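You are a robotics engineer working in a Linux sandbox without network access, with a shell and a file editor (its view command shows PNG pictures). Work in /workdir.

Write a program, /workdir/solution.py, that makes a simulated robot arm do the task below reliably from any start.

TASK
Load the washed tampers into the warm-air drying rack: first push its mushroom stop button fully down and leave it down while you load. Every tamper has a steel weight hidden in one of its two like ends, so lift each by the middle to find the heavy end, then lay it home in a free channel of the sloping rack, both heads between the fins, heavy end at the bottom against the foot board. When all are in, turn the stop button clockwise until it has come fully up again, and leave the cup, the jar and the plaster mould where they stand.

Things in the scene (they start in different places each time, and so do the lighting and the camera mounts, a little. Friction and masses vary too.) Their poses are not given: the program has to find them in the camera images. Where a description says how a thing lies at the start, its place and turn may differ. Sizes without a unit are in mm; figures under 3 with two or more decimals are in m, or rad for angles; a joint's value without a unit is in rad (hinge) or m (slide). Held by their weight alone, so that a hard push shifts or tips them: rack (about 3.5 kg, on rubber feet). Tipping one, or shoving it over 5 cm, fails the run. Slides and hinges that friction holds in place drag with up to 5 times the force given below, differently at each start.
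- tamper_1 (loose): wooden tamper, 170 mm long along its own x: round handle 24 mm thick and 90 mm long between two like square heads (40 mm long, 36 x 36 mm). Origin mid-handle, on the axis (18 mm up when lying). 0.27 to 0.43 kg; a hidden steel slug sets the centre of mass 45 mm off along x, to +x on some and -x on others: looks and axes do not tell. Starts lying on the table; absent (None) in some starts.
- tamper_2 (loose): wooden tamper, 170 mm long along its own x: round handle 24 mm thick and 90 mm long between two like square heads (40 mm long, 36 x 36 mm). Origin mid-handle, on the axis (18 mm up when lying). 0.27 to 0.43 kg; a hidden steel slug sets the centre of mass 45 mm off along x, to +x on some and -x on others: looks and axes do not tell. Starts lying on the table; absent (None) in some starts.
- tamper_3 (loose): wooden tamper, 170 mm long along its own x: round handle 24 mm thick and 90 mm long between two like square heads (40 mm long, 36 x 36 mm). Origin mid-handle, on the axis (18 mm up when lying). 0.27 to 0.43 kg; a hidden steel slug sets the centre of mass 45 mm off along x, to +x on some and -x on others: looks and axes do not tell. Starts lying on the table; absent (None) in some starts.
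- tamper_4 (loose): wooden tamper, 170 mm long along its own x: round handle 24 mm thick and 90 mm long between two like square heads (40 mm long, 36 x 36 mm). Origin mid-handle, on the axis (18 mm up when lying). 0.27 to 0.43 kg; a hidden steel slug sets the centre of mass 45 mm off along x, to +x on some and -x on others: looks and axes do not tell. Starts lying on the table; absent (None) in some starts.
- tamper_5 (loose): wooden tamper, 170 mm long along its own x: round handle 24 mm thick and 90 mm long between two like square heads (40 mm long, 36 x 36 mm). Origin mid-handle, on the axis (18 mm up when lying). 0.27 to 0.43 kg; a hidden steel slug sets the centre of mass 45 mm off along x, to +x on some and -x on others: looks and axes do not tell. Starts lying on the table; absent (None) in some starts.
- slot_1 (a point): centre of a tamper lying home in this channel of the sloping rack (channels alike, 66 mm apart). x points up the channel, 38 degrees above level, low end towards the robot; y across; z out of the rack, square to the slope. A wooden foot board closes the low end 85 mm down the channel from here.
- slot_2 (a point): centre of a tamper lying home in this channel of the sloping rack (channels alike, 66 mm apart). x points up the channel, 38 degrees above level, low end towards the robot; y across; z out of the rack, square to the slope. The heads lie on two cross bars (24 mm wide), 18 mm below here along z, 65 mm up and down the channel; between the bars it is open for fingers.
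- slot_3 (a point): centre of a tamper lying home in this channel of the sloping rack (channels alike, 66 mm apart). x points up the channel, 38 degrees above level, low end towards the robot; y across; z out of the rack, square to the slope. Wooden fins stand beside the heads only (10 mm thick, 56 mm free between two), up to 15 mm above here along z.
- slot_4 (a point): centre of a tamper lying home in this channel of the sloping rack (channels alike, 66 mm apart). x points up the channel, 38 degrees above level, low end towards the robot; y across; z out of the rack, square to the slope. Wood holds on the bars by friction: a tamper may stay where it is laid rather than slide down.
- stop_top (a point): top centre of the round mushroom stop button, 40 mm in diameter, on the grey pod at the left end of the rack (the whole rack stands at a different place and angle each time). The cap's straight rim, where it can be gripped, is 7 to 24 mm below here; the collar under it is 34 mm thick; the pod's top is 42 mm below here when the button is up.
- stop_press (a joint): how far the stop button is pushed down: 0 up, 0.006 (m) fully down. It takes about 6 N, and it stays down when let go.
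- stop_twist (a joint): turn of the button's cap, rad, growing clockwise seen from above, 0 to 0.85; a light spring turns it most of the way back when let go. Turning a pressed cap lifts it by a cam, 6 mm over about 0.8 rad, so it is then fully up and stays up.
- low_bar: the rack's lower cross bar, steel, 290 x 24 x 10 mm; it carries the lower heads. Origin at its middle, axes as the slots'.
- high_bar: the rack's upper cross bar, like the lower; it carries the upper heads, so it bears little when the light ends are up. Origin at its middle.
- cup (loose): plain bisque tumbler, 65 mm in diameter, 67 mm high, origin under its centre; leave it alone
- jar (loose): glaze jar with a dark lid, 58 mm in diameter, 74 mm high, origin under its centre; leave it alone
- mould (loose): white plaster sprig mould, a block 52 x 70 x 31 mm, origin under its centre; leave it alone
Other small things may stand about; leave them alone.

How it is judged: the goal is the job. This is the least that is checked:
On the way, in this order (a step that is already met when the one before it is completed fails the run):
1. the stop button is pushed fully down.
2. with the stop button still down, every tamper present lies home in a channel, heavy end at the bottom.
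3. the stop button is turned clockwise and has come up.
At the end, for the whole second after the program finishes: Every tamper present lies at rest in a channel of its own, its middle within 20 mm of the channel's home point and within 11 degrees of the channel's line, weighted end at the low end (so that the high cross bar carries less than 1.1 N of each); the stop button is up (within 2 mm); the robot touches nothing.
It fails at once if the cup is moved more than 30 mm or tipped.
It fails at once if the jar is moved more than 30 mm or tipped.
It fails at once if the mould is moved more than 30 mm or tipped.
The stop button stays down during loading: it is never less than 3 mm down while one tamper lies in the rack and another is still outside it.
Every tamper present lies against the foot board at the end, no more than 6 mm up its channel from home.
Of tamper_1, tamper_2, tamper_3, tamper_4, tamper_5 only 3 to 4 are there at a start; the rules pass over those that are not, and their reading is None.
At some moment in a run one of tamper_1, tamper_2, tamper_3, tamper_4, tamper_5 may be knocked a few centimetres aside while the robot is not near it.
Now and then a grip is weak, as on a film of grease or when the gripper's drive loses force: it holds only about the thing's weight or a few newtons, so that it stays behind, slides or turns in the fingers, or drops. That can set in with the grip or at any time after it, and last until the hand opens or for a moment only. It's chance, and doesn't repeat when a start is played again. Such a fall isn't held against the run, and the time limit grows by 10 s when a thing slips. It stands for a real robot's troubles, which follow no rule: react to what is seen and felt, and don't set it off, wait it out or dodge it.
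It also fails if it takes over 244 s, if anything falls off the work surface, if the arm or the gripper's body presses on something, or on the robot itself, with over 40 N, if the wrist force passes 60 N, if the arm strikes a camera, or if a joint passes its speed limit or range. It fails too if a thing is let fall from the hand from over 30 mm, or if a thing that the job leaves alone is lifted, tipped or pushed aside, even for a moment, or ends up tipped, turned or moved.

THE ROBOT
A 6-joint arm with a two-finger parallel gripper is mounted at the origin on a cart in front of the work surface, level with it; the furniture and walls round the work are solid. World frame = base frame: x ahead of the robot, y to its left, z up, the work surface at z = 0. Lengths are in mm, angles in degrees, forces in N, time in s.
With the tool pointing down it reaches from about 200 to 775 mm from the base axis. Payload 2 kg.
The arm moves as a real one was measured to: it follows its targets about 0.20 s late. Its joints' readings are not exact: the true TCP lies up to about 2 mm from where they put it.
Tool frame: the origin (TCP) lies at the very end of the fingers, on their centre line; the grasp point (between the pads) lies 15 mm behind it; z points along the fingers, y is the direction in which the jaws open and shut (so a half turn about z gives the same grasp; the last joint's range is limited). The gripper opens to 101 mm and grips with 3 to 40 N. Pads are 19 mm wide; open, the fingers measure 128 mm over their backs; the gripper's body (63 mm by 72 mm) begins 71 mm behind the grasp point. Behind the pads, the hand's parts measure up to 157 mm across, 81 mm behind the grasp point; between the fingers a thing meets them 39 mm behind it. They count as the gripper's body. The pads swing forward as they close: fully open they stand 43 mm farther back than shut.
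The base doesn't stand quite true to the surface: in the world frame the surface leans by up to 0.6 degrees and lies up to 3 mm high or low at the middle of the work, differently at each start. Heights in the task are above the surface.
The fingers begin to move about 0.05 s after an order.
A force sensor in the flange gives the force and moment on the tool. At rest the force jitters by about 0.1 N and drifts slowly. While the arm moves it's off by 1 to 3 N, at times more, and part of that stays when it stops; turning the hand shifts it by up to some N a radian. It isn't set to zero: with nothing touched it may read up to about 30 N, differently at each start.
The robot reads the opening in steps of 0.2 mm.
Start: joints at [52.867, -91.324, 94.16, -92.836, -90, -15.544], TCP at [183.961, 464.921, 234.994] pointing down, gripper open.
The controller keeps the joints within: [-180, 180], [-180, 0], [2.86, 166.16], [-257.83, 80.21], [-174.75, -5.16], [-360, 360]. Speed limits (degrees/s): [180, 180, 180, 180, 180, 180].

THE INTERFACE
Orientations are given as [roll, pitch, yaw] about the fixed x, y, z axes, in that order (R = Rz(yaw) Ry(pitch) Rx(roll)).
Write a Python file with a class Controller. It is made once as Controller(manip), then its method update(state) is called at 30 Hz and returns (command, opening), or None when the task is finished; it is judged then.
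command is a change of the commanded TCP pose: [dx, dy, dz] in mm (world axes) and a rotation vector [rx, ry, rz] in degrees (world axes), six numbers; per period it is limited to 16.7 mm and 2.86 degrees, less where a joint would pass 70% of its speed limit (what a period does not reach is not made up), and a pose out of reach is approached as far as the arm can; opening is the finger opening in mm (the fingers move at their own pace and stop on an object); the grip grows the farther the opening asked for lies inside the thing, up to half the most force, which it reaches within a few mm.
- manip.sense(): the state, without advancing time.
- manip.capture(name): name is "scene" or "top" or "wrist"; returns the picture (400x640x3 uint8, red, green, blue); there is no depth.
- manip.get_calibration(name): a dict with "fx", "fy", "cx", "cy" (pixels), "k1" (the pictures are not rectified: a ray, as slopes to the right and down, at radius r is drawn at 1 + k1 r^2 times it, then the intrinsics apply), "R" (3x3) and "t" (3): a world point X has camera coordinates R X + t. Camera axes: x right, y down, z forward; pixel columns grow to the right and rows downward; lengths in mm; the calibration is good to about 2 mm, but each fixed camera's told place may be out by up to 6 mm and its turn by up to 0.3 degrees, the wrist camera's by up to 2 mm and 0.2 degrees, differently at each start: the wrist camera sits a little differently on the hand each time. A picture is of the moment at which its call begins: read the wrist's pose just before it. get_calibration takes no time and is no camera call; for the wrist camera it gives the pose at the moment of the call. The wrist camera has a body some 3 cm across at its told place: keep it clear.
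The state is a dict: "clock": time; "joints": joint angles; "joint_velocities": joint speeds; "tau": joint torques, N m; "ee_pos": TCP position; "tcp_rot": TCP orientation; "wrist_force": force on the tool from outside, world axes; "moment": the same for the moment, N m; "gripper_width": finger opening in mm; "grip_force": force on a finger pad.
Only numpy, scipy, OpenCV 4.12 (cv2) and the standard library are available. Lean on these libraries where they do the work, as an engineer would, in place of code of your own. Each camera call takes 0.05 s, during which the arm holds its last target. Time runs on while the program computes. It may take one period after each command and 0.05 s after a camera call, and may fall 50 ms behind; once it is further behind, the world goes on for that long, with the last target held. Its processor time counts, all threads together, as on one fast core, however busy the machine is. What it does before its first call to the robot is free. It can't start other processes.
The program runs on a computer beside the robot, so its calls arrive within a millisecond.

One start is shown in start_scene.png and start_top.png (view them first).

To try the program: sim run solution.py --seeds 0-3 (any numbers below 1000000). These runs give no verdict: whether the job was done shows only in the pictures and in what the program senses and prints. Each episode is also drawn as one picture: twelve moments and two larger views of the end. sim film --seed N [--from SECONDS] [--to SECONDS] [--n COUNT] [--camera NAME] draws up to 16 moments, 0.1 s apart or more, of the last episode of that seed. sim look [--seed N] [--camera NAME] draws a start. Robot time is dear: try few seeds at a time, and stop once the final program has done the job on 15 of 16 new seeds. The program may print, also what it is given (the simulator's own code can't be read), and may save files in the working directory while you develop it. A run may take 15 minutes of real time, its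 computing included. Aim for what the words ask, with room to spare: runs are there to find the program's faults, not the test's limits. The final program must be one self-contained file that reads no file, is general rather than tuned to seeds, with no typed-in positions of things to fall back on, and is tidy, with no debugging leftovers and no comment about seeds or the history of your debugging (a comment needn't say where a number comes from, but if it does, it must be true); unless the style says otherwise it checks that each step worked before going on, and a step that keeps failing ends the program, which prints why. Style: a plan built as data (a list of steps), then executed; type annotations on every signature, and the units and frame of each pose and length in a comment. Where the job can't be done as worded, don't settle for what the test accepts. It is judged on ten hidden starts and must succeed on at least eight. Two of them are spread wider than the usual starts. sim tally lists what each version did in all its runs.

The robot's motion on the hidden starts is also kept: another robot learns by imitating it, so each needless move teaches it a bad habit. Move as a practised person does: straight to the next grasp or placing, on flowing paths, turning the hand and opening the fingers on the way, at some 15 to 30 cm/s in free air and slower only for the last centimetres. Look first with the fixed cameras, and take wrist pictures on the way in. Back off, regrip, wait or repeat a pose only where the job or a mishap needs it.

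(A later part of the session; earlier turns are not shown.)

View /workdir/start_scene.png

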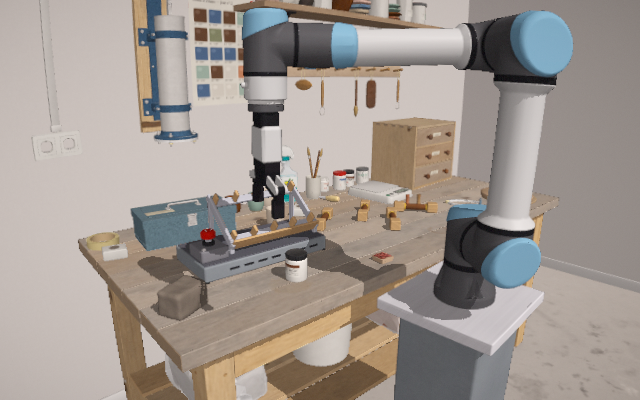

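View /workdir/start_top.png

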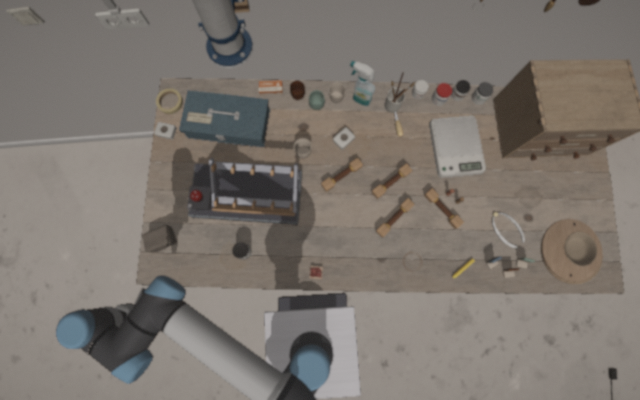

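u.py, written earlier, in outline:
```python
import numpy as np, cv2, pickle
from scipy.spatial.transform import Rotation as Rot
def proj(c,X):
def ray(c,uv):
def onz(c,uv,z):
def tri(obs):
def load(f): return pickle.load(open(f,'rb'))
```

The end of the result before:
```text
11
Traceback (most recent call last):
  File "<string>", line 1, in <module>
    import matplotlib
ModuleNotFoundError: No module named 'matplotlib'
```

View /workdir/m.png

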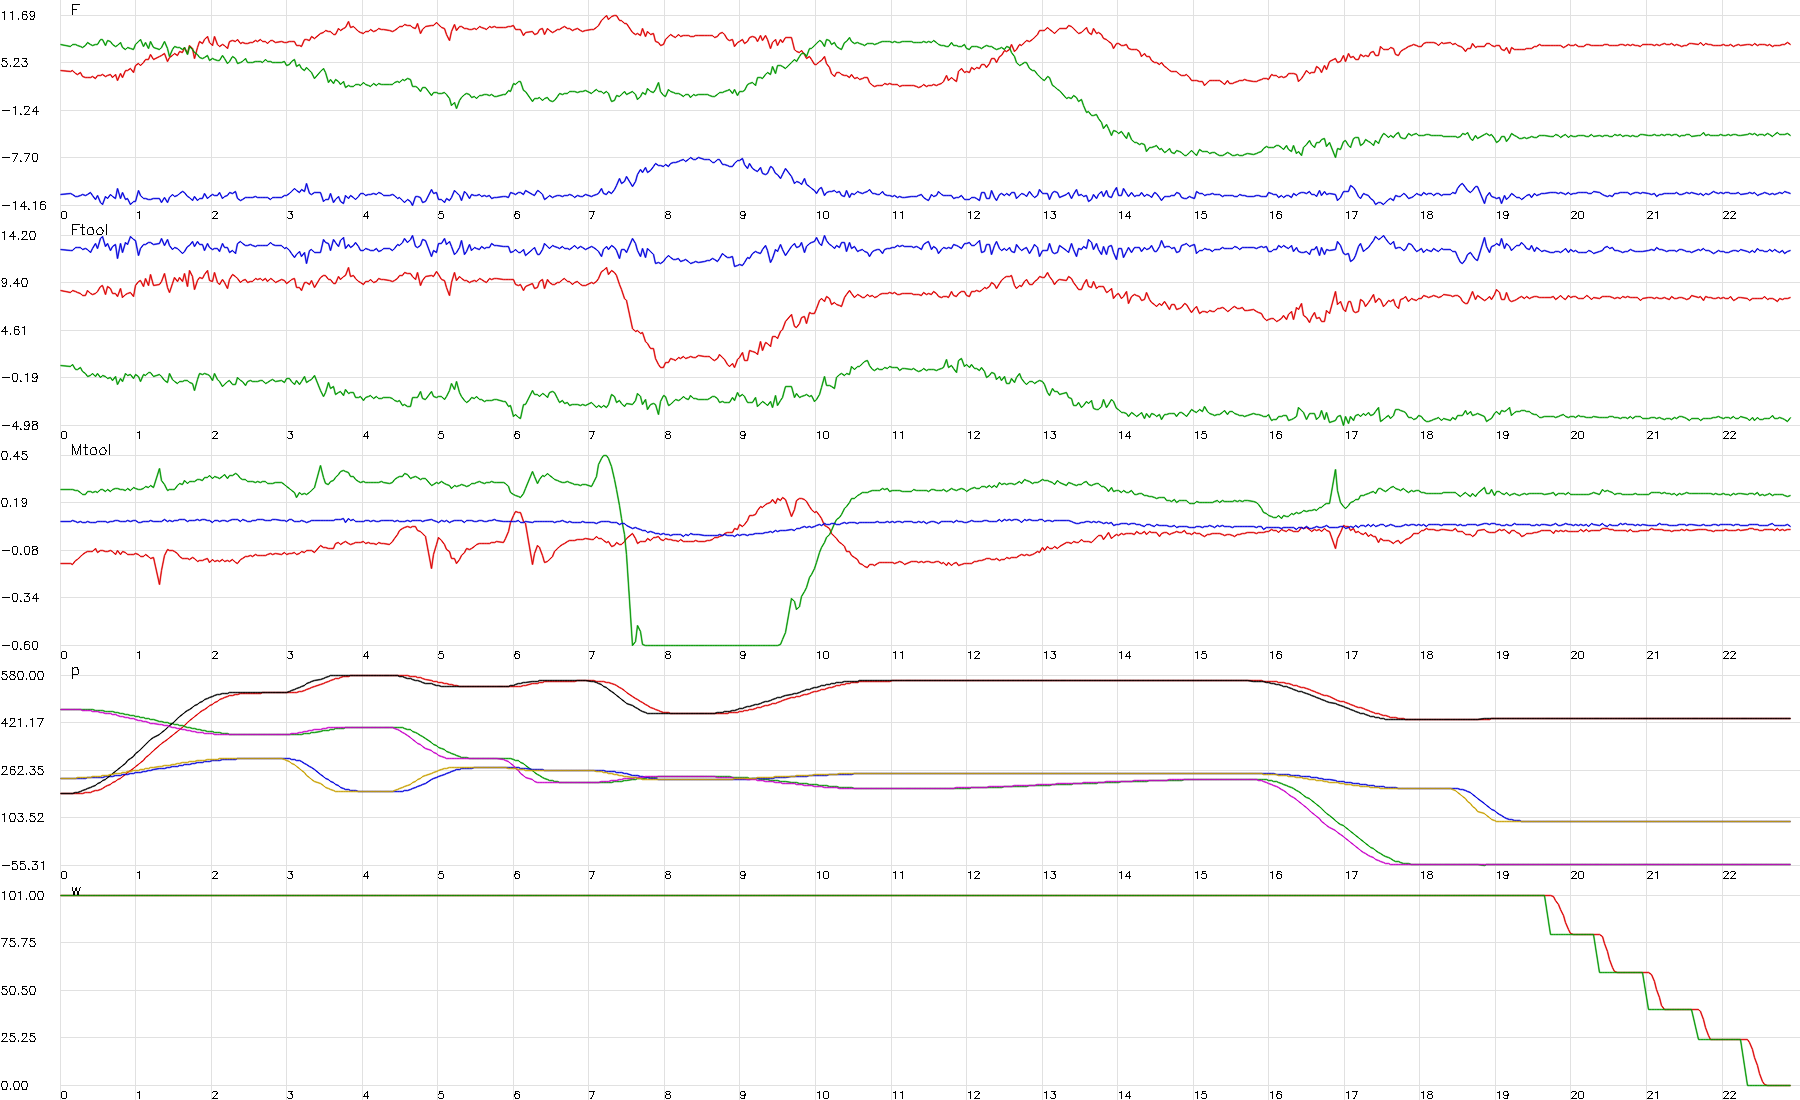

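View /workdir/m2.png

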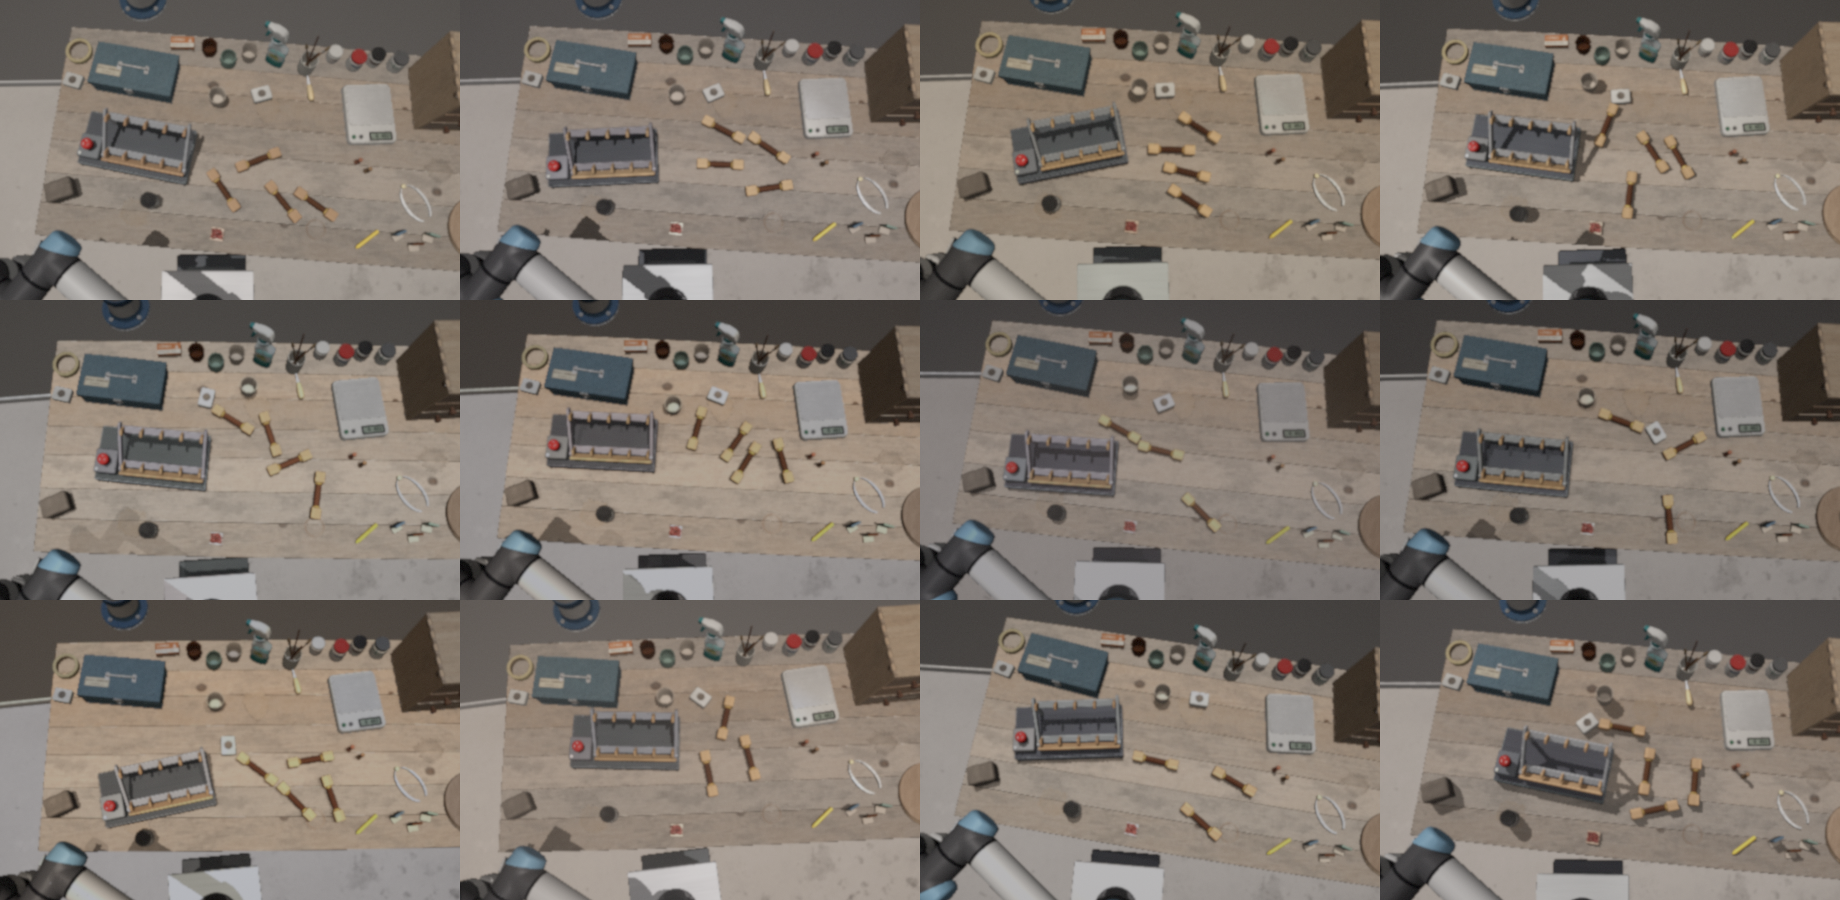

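```bash
cd /workdir; python3 -c "
from u import *
I=[]
for i in (0,2,4,5,6,7,8,9):
  im=load(f'data/s{i}.pk')['top'][0][90:300,140:460];L=np.log(cv2.GaussianBlur(im.astype('float32'),(0,0),.7)+6)
  a=L[...,0]-L[...,2];b=L[...,0]-L[...,1];c=L[...,1]-L[...,2]
  print(i,np.median(a),np.median(b),np.median(c))
  g=lambda x,s:np.repeat(np.clip((x-np.median(x))*s+100,0,255).astype('uint8')[...,None],3,2)
  I.append(np.hstack([im[...,::-1],g(a,300),g(b,500),g(c,500),g(L[...,1],100)]))
cv2.imwrite('m.png',cv2.resize(np.vstack(I),None,fx=1.2,fy=1.2))
I=[load(f'data/s{i}.pk')['wrist'][0][:,400:,::-1] for i in range(12)]
cv2.imwrite('m2.png',np.vstack([np.hstack(I[6*k:6*k+6]) for k in range(2)]))
"
```

View /workdir/m.png

View /workdir/m2.png

```text
0 0.16051102 0.07674217 0.08383131
2 0.21821952 0.096879005 0.12124777
4 0.15993834 0.07411909 0.08585787
5 0.19602633 0.093235254 0.10279846
6 0.1464715 0.0776515 0.06863952
7 0.16426992 0.080575705 0.08371329
8 0.23169374 0.10658026 0.12454128
9 0.18356323 0.09193134 0.09145069
```

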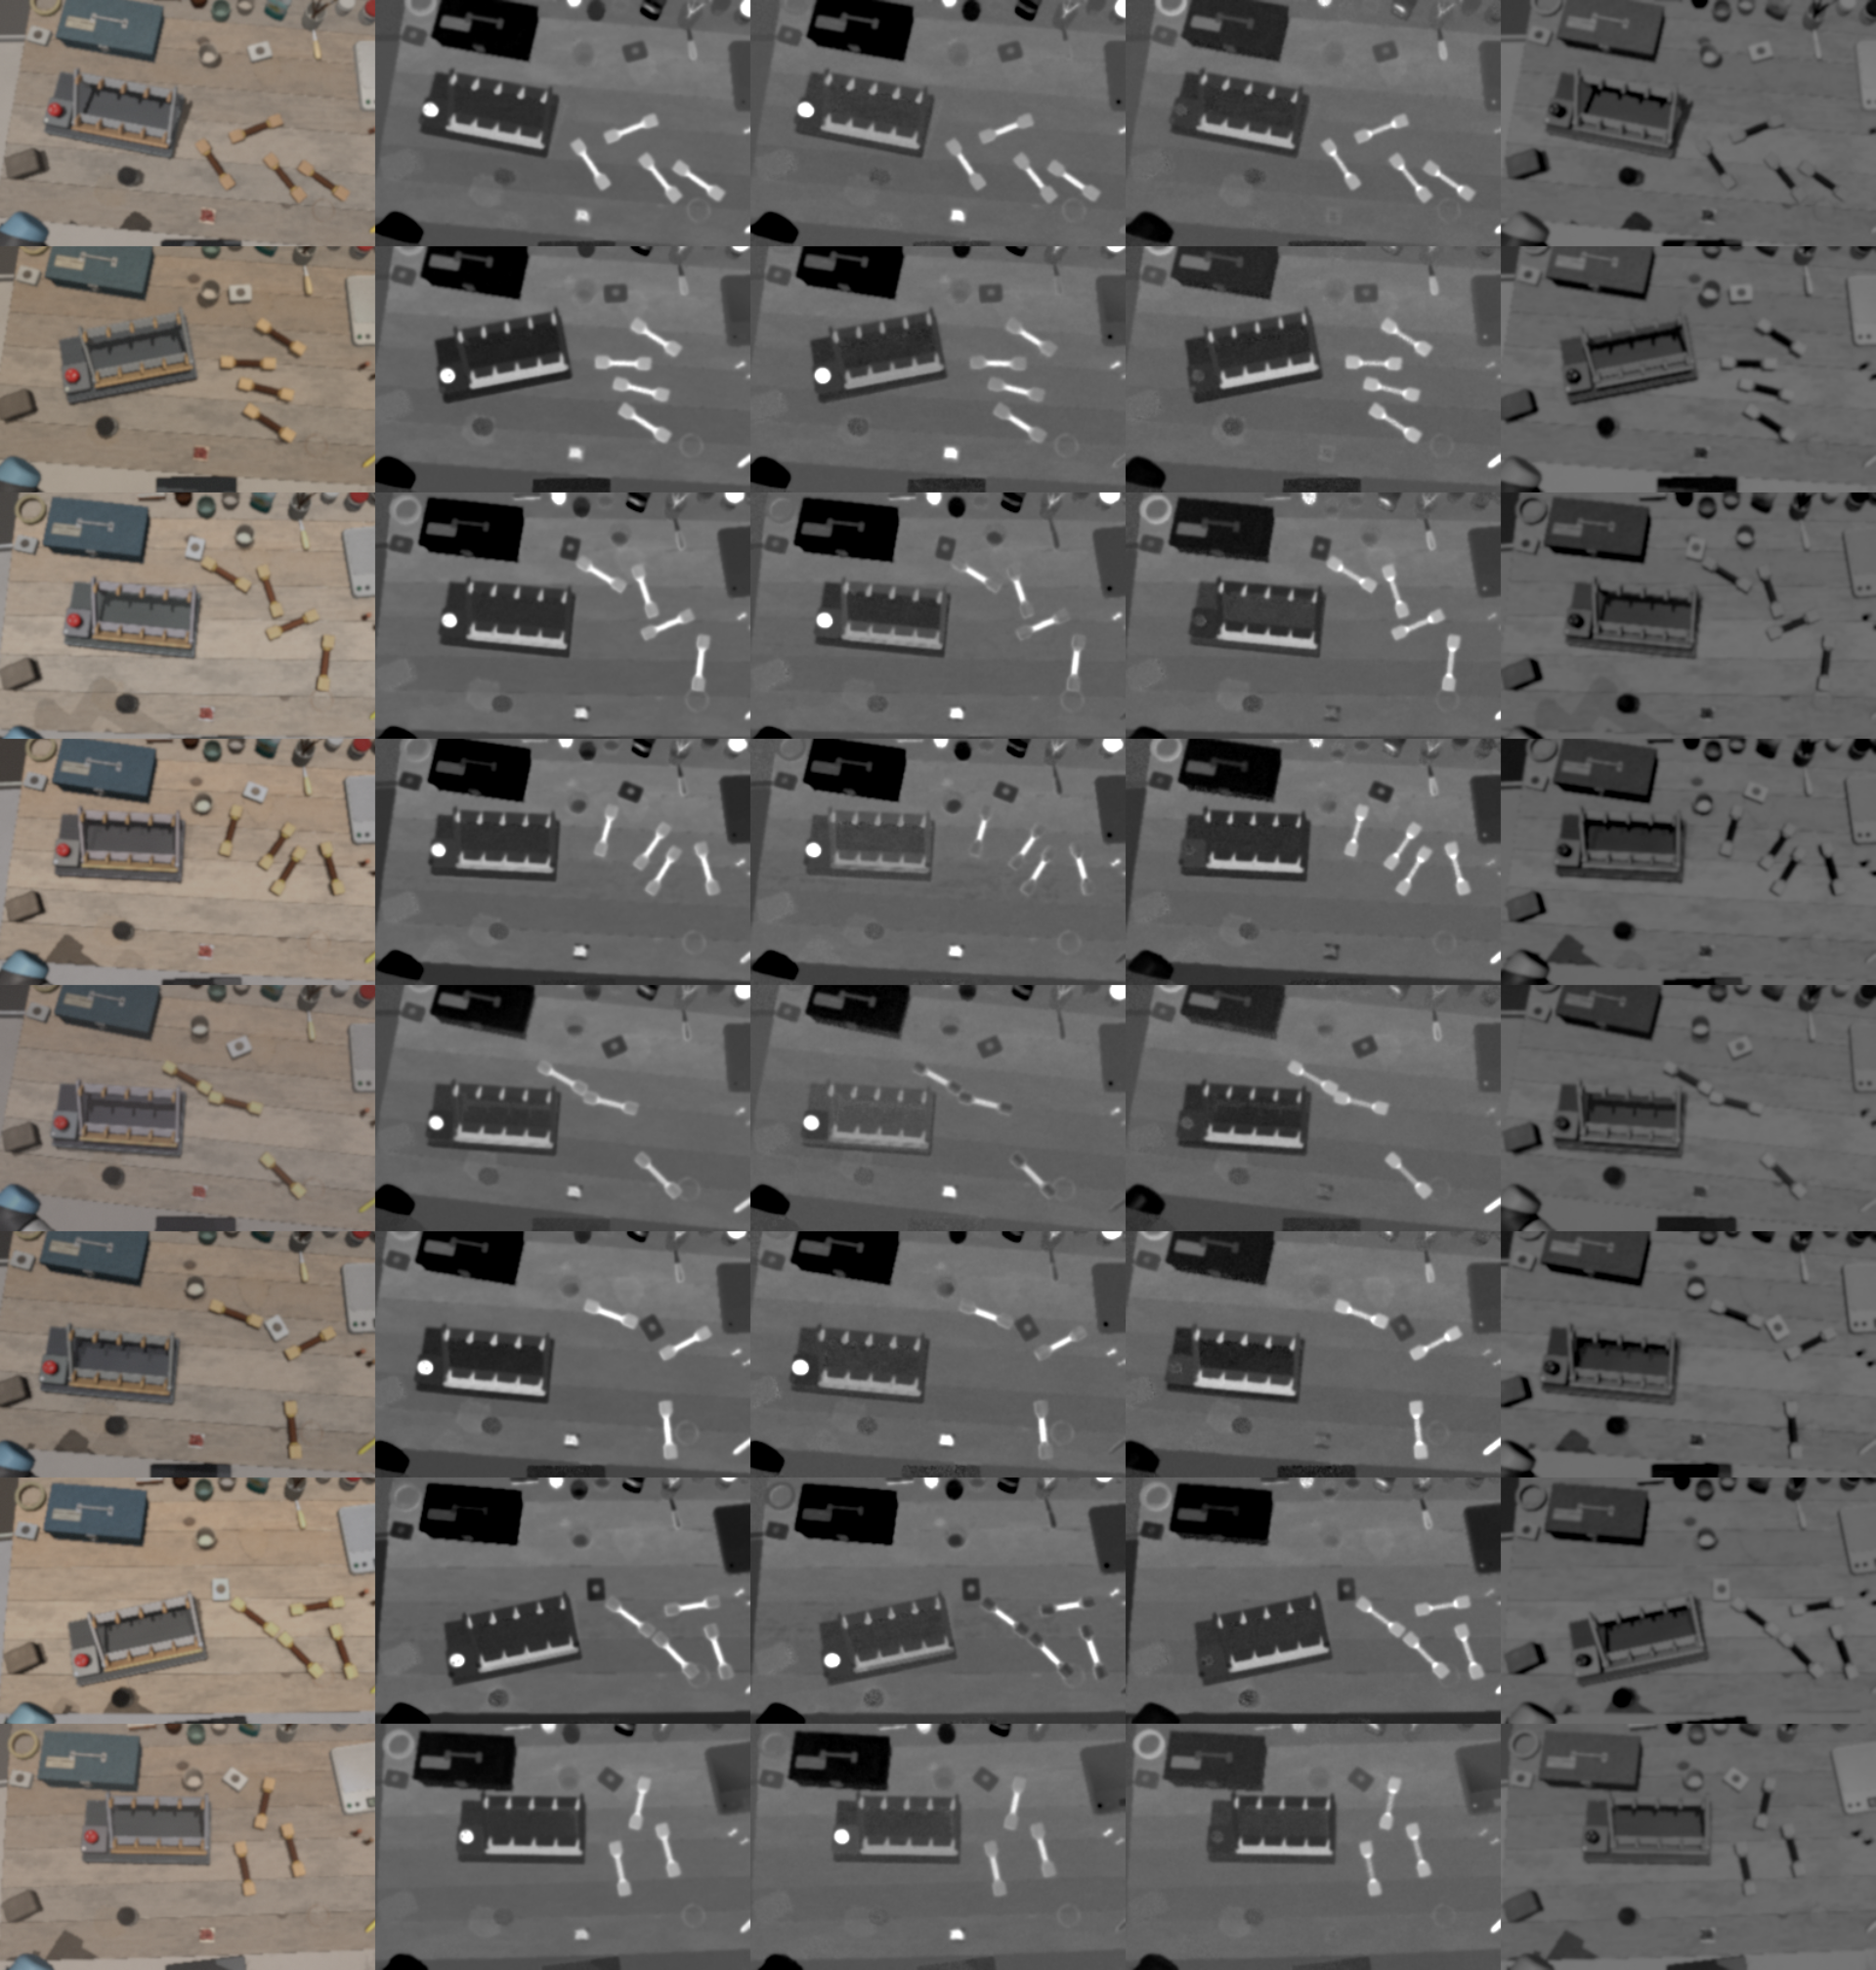

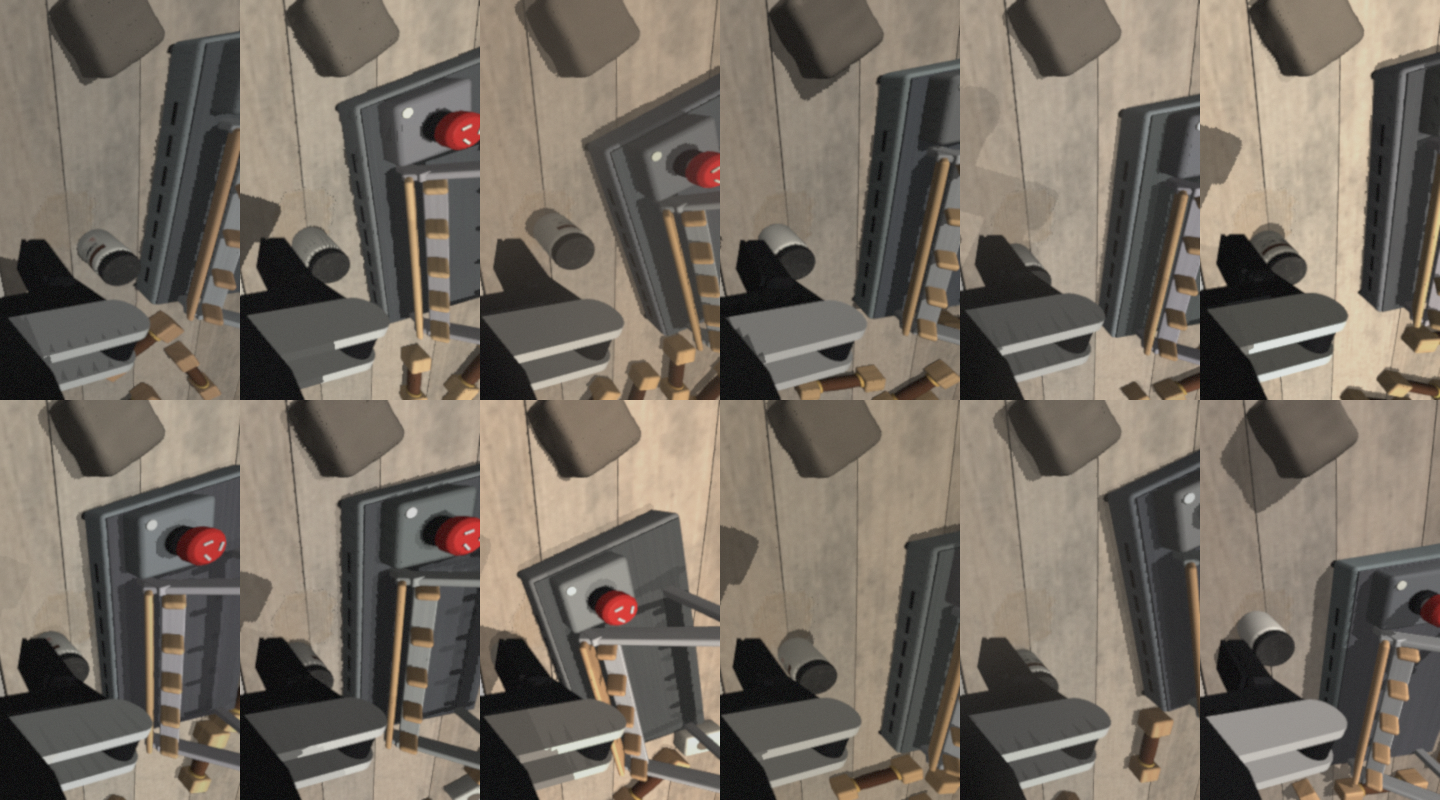

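```bash
cd /workdir; cat > p1.py <<'E'
"""Load the tampers into the drying rack, heavy end down, with the stop button held down meanwhile.

Units: mm, degrees, N, s; moments in N mm.  Frames:
  world   the robot's base: x ahead, y left, z up
  tool    origin at the shut finger tips, z along the fingers, y across the jaws, camera on the +x side
  slope   origin midway between the four home points, x up the channels, y to the left, z out of the rack
  tamper  origin mid-handle, x along the handle
"""
from __future__ import annotations

import itertools
from collections import deque
from dataclasses import dataclass, field
from typing import Any, Callable, Generator, Optional, Sequence

import cv2
import numpy as np
from scipy.interpolate import BSpline
from scipy.optimize import least_squares
from scipy.spatial.transform import Rotation

cv2.setNumThreads(1)

Array = np.ndarray
Command = tuple[Array, float]                  # (pose change: mm and degrees, world axes; opening, mm)
Motion = Generator[Command, None, Any]
X_AXIS, Y_AXIS, Z_AXIS = np.eye(3)


# ------------------------------------------------------------------------------------------ geometry

def turn(axis: Array, angle: float) -> Array:
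    """Rotation matrix for `angle` degrees about the unit vector `axis`."""
    return cv2.Rodrigues(np.radians(angle) * np.asarray(axis, float))[0]


def wrap(angle: float, period: float = 360.0) -> float:
    """The angle (degrees) brought within half a period of zero."""
    return (angle + period / 2) % period - period / 2


@dataclass
class Frame:
    """A rigid pose: its axes (columns) and its origin (mm), both in the parent frame."""
    axes: Array
    origin: Array

    def to_parent(self, points: Any) -> Array:
        return np.asarray(points, float) @ self.axes.T + self.origin

    def to_local(self, points: Any) -> Array:
        return (np.asarray(points, float) - self.origin) @ self.axes


def rod_frame(pose: Array) -> Frame:
    """Frame of a pose [x, y, z (mm), heading of its x axis, rise of its x axis (degrees)]."""
    return Frame(turn(Z_AXIS, pose[3]) @ turn(Y_AXIS, -pose[4]), pose[:3])


def box(centre: Sequence[float], size: Sequence[float], radius: float) -> Array:
    """Corner points of a box with rounded edges; all lengths in mm."""
    signs = np.array(list(itertools.product((-1, 1), repeat=3)))
    bulges = np.vstack([np.eye(3), (1 - np.eye(3)) / np.sqrt(2)]) * radius
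    return (signs[:, None] * (np.array(size) / 2 - radius + bulges)).reshape(-1, 3) + centre


def lathe(rings: Sequence[tuple[float, float]]) -> Array:
    """Points of a solid turned about z, from its (radius, z) rings in mm."""
    angles = np.linspace(0, 2 * np.pi, 24, endpoint=False)
    return np.vstack([np.c_[r * np.cos(angles), r * np.sin(angles), np.full(24, z)] for r, z in rings])


# ------------------------------------------------------------------------------------------ vision

WOOD, RED, BRIGHT = 0, 1, 2                    # feature channels: log(G/B), log(R/G), log(G)


@dataclass
class Part:
    """A convex piece of a thing: its points (mm, the thing's frame) and the channel it stands out in."""
    points: Array
    channel: int = WOOD
    traced: bool = True                        # False: it only hides the outlines of other parts


class View:
    """One picture with its calibration.  The colour ratios it is read in do not change in shadow."""

    def __init__(self, picture: Array, calibration: dict[str, Any]) -> None:
        self.rotation, self.shift = calibration["R"], calibration["t"]      # world to camera, mm
        self.eye = -self.rotation.T @ self.shift                            # mm, world
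        self.focal = np.array([calibration["fx"], calibration["fy"]])
        self.centre = np.array([calibration["cx"], calibration["cy"]])
        self.k1 = calibration["k1"]
        red, green, blue = cv2.split(cv2.log(cv2.GaussianBlur(picture.astype(np.float32), (0, 0), 0.7) + 6))
        self.features = cv2.merge([green - blue, red - green, green])

    def project(self, points: Array) -> Array:
        """Pixels of world points (mm)."""
        seen = points @ self.rotation.T + self.shift
        slopes = np.clip(seen[..., :2] / np.maximum(seen[..., 2:], 1.0), -1.5, 1.5)
        return slopes * (1 + self.k1 * (slopes ** 2).sum(-1, keepdims=True)) * self.focal + self.centre

    def back_project(self, pixel: Array, height: float) -> Array:
        """The world point (mm) at world z = `height` that is drawn at `pixel`."""
        slopes = drawn = (pixel - self.centre) / self.focal
        for _ in range(6):
            slopes = drawn / (1 + self.k1 * slopes @ slopes)
        ray = np.append(slopes, 1.0) @ self.rotation
        return self.eye + ray * (height - self.eye[2]) / ray[2]

    def sample(self, pixels: Array) -> Array:
        """Features at an n x m grid of pixels; zero outside the picture."""
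        return cv2.remap(self.features, pixels.astype(np.float32), None, cv2.INTER_LINEAR)


@dataclass
class Edges:
    """Outline points of a model (mm, its own frame) with the picture edges (pixels) found for them."""
    view: View
    points: Array
    normals: Array
    found: Array
    sought: int

    def misses(self, frame: Frame) -> Array:
        return ((self.view.project(frame.to_parent(self.points)) - self.found) * self.normals).sum(1)


def find_edges(view: View, parts: Sequence[Part], frame: Frame, reach: float) -> Edges:
    """Search up to `reach` mm across the model's outline for the place where its colour ends."""
    drawn = [view.project(frame.to_parent(part.points)).astype(np.float32) for part in parts]
    hulls = [cv2.convexHull(pixels, returnPoints=False)[:, 0] for pixels in drawn]
    cover = np.zeros(view.features.shape[:2], np.uint8)
    rows = []
    for part, pixels, hull in zip(parts, drawn, hulls):
        cv2.fillConvexPoly(cover, np.round(pixels[hull]).astype(np.int32), 1)
        if part.traced:
            ring = np.append(hull, hull[0])
            sides = np.diff(pixels[ring], axis=0)
            lengths = np.linalg.norm(sides, axis=1) + 1e-6
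            ends = np.cumsum(lengths)
            along = np.linspace(0, ends[-1], int(np.clip(ends[-1] / 3, 8, 48)), endpoint=False)
            side = np.searchsorted(ends, along)
            back = ((ends[side] - along) / lengths[side])[:, None]
            points = part.points[ring[side]] * back + part.points[ring[side + 1]] * (1 - back)
            normals = sides[side][:, ::-1] * [1, -1] / lengths[side, None]
            rows.append(np.c_[points, normals, np.full(len(side), part.channel)])
    table = np.vstack(rows)
    pixels = view.project(frame.to_parent(table[:, :3]))
    beside = (pixels + 2.5 * table[:, 3:5]).astype(np.float32)[None]
    free = cv2.remap(cover, beside, None, cv2.INTER_NEAREST, borderValue=1)[0] == 0
    points, normals, channels, pixels = table[free, :3], table[free, 3:5], table[free, 5].astype(int), pixels[free]
    if not len(points):
        return Edges(view, points, normals, pixels, 0)

    span = max(2.0, reach * view.focal[0] / np.linalg.norm(frame.origin - view.eye))
    steps = np.arange(-np.ceil(span) - 2, np.ceil(span) + 2.1, 0.5)
    strips = view.sample(pixels[:, None] + steps[:, None] * normals[:, None])
    index = np.arange(len(points))
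    profile = strips[index, :, channels]
    drop = profile[:, :-6] - profile[:, 6:]
    lit = strips[..., BRIGHT] > 3.45           # neither the black fingers nor outside the picture
    drop = drop * (lit[:, 6:] & (strips[:, :-6, BRIGHT] > 3.0))
    offsets = steps[3:-3]
    best = np.argmax(drop[:, 1:-1] * (1 - 0.4 * (offsets[1:-1] / offsets[-1]) ** 2), axis=1) + 1
    before, peak, after = (drop[index, best + k] for k in (-1, 0, 1))
    offset = offsets[best] + 0.25 * np.clip((after - before) / np.maximum(2 * peak - before - after, 1e-6), -2, 2)
    good = (peak > 0.05) & (peak >= np.maximum(before, after))
    return Edges(view, points[good], normals[good], (pixels + offset[:, None] * normals)[good], len(points))


def fit_outline(views: Sequence[View], parts: Sequence[Part], guess: Array, spread: Sequence[float],
                reaches: Sequence[float] = (8, 4, 2),
                frame_of: Callable[[Array], Frame] = rod_frame) -> tuple[Array, float]:
    """Refine a pose against pictures; also give the share of the outline that was confirmed.

    `spread` is how far each number of `guess` may be out (0 keeps it); `reaches` are search widths in mm.
    """
    scale = np.diag(np.asarray(spread, float))[np.nonzero(spread)]
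    change = np.zeros(len(scale) + 1)          # the last number is the outline's swelling by blur, pixels
    share = 0.0
    for reach in reaches:
        edges = [find_edges(view, parts, frame_of(guess + change[:-1] @ scale), reach) for view in views]

        def misses(x: Array) -> Array:
            frame = frame_of(guess + x[:-1] @ scale)
            return np.concatenate([e.misses(frame) + x[-1] for e in edges])

        for _ in range(2):
            weights = 0.5 / np.hypot(1, misses(change) / (0.3 * reach))
            change = least_squares(lambda x: np.append(weights * misses(x), x), change, method="lm", max_nfev=2).x
        share = float((np.abs(misses(change)) < 1.5).sum() / max(sum(e.sought for e in edges), 20))
    return guess + change[:-1] @ scale, share

E
cat > t1.py <<'E'
from u import *
from p1 import *
import time
log,P=load('data/e1.pk')
def model(g):
    fl,bt,bth,bw,bx,by,bz,fh=g
    parts=[Part(box((x,y,(fh-18)/2),(fl,10,fh+18),4)) for x in (-65,65) for y in (-132,-66,0,66,132)]
    parts.append(Part(box((-85-bth/2,0,(bt-24)/2),(bth,2*bw,bt+24),3)))
    parts.append(Part(lathe([(19,-24),(20,-22),(20,-7),(17.5,-3),(12,-.6)])@turn(Y_AXIS,-38)+np.array([bx,by,bz])@turn(Y_AXIS,-38),RED))
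    return parts
V=[View(P[i][0],P[i][1]) for i in (3,5,7,9,11,13,15,16)]
def draw(v,im,parts,fr):
    im=cv2.resize(im[...,::-1],None,fx=3,fy=3,interpolation=cv2.INTER_CUBIC)
    for p in parts:
        h=cv2.convexHull((v.project(fr.to_parent(p.points))*3+1).astype('float32'))
        cv2.polylines(im,[np.round(h*8).astype('int32')],True,(0,255,0),1,cv2.LINE_AA,3)
    return im
if __name__=='__main__':
    f=lambda i,uv:(P[i][1],np.array(uv))
    a=tri([f(11,(110+885/4,200/4)),f(9,(120+852/4,(1400-960)/4)),f(13,(220+710/4,355/4))]);print(a)
    b=tri([f(11,(110+868/4,700/4)),f(9,(120+822/4,(1715-960)/4))]);print(b)
    pose=np.array([585,215,125,-11,38.]);g=np.array([22,16,8,145,-35,195,0,15.])
    fr=rod_frame(np.array([0,0,0,-11,38.]));pose[:3]=b[0]-fr.to_parent([-65,0,15]);print(pose)
    g[4:7]=(np.array([579.5,412.6,127])-pose[:3])@turn(Z_AXIS,-11);print(g)
    for reach in (10,8,5,3,3,2,2,2):
        parts=model(g);allp=np.vstack([p.points for p in parts])
        E=[find_edges(v,parts,rod_frame(pose),reach) for v in V]
        from scipy.spatial import cKDTree
        T=cKDTree(allp);idx=[T.query(e.points,2)[1][:,0] for e in E]
        def res(x):
            d=np.vstack([p.points for p in model(x[4:12])])-allp;fr=rod_frame(np.r_[x[:4],38])
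            return np.concatenate([((e.view.project(fr.to_parent(e.points+d[i]))-e.found)*e.normals).sum(1)+x[12] for e,i in zip(E,idx)]+[[10*(x[11]-15)]])
        r=least_squares(res,np.r_[pose[:4],g,0],loss='cauchy',f_scale=reach*.3);pose[:4]=r.x[:4];g=r.x[4:12];print(r.x.round(1),np.median(abs(r.fun)).round(2))
    parts=model(g)
    for v in V:
        t=time.time();q,s=fit_outline([v],parts,pose+[4,-4,2,1,0],[8,8,4,3,0]);print((q-pose).round(1),s,time.time()-t)
    cv2.imwrite('m.png',np.vstack([draw(V[k],P[i][0],parts,rod_frame(pose))[:750] for k,i in ((1,5),(4,11))]))
E
python3 t1.py
```

View /workdir/m.png

```text
(array([622.26083061, 222.08473444, 185.36784006]), [array([-22.3,   0. ]), array([-26.7,  -2. ]), array([-7.3, 55.8])])
(array([517.07280682, 221.77127701, 108.50385259]), [array([-0.3,  0. ]), array([0.3, 0. ])])
[576.4176879  210.23580068 136.70168718 -11.          38.        ]
[ 22.          16.           8.         145.         -35.58722823
 199.23433189  -9.70168718  15.        ]
[ 5.752e+02  2.103e+02  1.383e+02 -1.170e+01  2.170e+01  1.410e+01
  8.200e+00  1.443e+02 -3.720e+01  1.993e+02 -1.020e+01  1.590e+01
 -3.000e-01] 0.82
[ 5.752e+02  2.103e+02  1.382e+02 -1.170e+01  2.190e+01  1.420e+01
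  8.300e+00  1.442e+02 -3.720e+01  1.993e+02 -9.900e+00  1.700e+01
 -3.000e-01] 0.75
[ 5.752e+02  2.103e+02  1.380e+02 -1.170e+01  2.210e+01  1.450e+01
  8.200e+00  1.442e+02 -3.720e+01  1.993e+02 -9.900e+00  1.730e+01
 -3.000e-01] 0.73
[ 5.752e+02  2.103e+02  1.378e+02 -1.170e+01  2.230e+01  1.450e+01
  8.000e+00  1.447e+02 -3.720e+01  1.992e+02 -9.500e+00  1.740e+01
 -3.000e-01] 0.62
[ 5.751e+02  2.103e+02  1.378e+02 -1.170e+01  2.230e+01  1.410e+01
  8.700e+00  1.444e+02 -3.700e+01  1.991e+02 -9.200e+00  1.750e+01
 -3.000e-01] 0.64
[ 5.751e+02  2.102e+02  1.375e+02 -1.170e+01  2.260e+01  1.410e+01
  9.000e+00  1.441e+02 -3.710e+01  1.990e+02 -8.700e+00  1.770e+01
 -3.000e-01] 0.46
[ 5.751e+02  2.102e+02  1.374e+02 -1.170e+01  2.250e+01  1.450e+01
  9.000e+00  1.441e+02 -3.720e+01  1.991e+02 -8.600e+00  1.790e+01
 -3.000e-01] 0.45
[ 5.751e+02  2.102e+02  1.373e+02 -1.170e+01  2.250e+01  1.450e+01
  8.900e+00  1.439e+02 -3.720e+01  1.990e+02 -8.500e+00  1.800e+01
 -3.000e-01] 0.41
[-0.9 -1.  -0.4  0.   0. ] 0.5936395759717314 0.012093544006347656
[-1.3 -0.4  0.2 -0.2  0. ] 0.5663082437275986 0.012049198150634766
[-0.2 -0.3 -0.7 -0.   0. ] 0.7303030303030303 0.014286041259765625
[ 0.5  0.1  0.1 -0.   0. ] 0.6930379746835443 0.015890836715698242
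[ 0.2  0.1 -1.1 -0.   0. ] 0.7058823529411765 0.016828060150146484
[ 2.  -0.9 -0.3  0.   0. ] 0.7966101694915254 0.01616191864013672
[ 1.2  1.3  0.1 -0.   0. ] 0.6934865900383141 0.01610398292541504
[ 2.1  0.5 -0.  -0.1  0. ] 0.3848684210526316 0.012862443923950195
```

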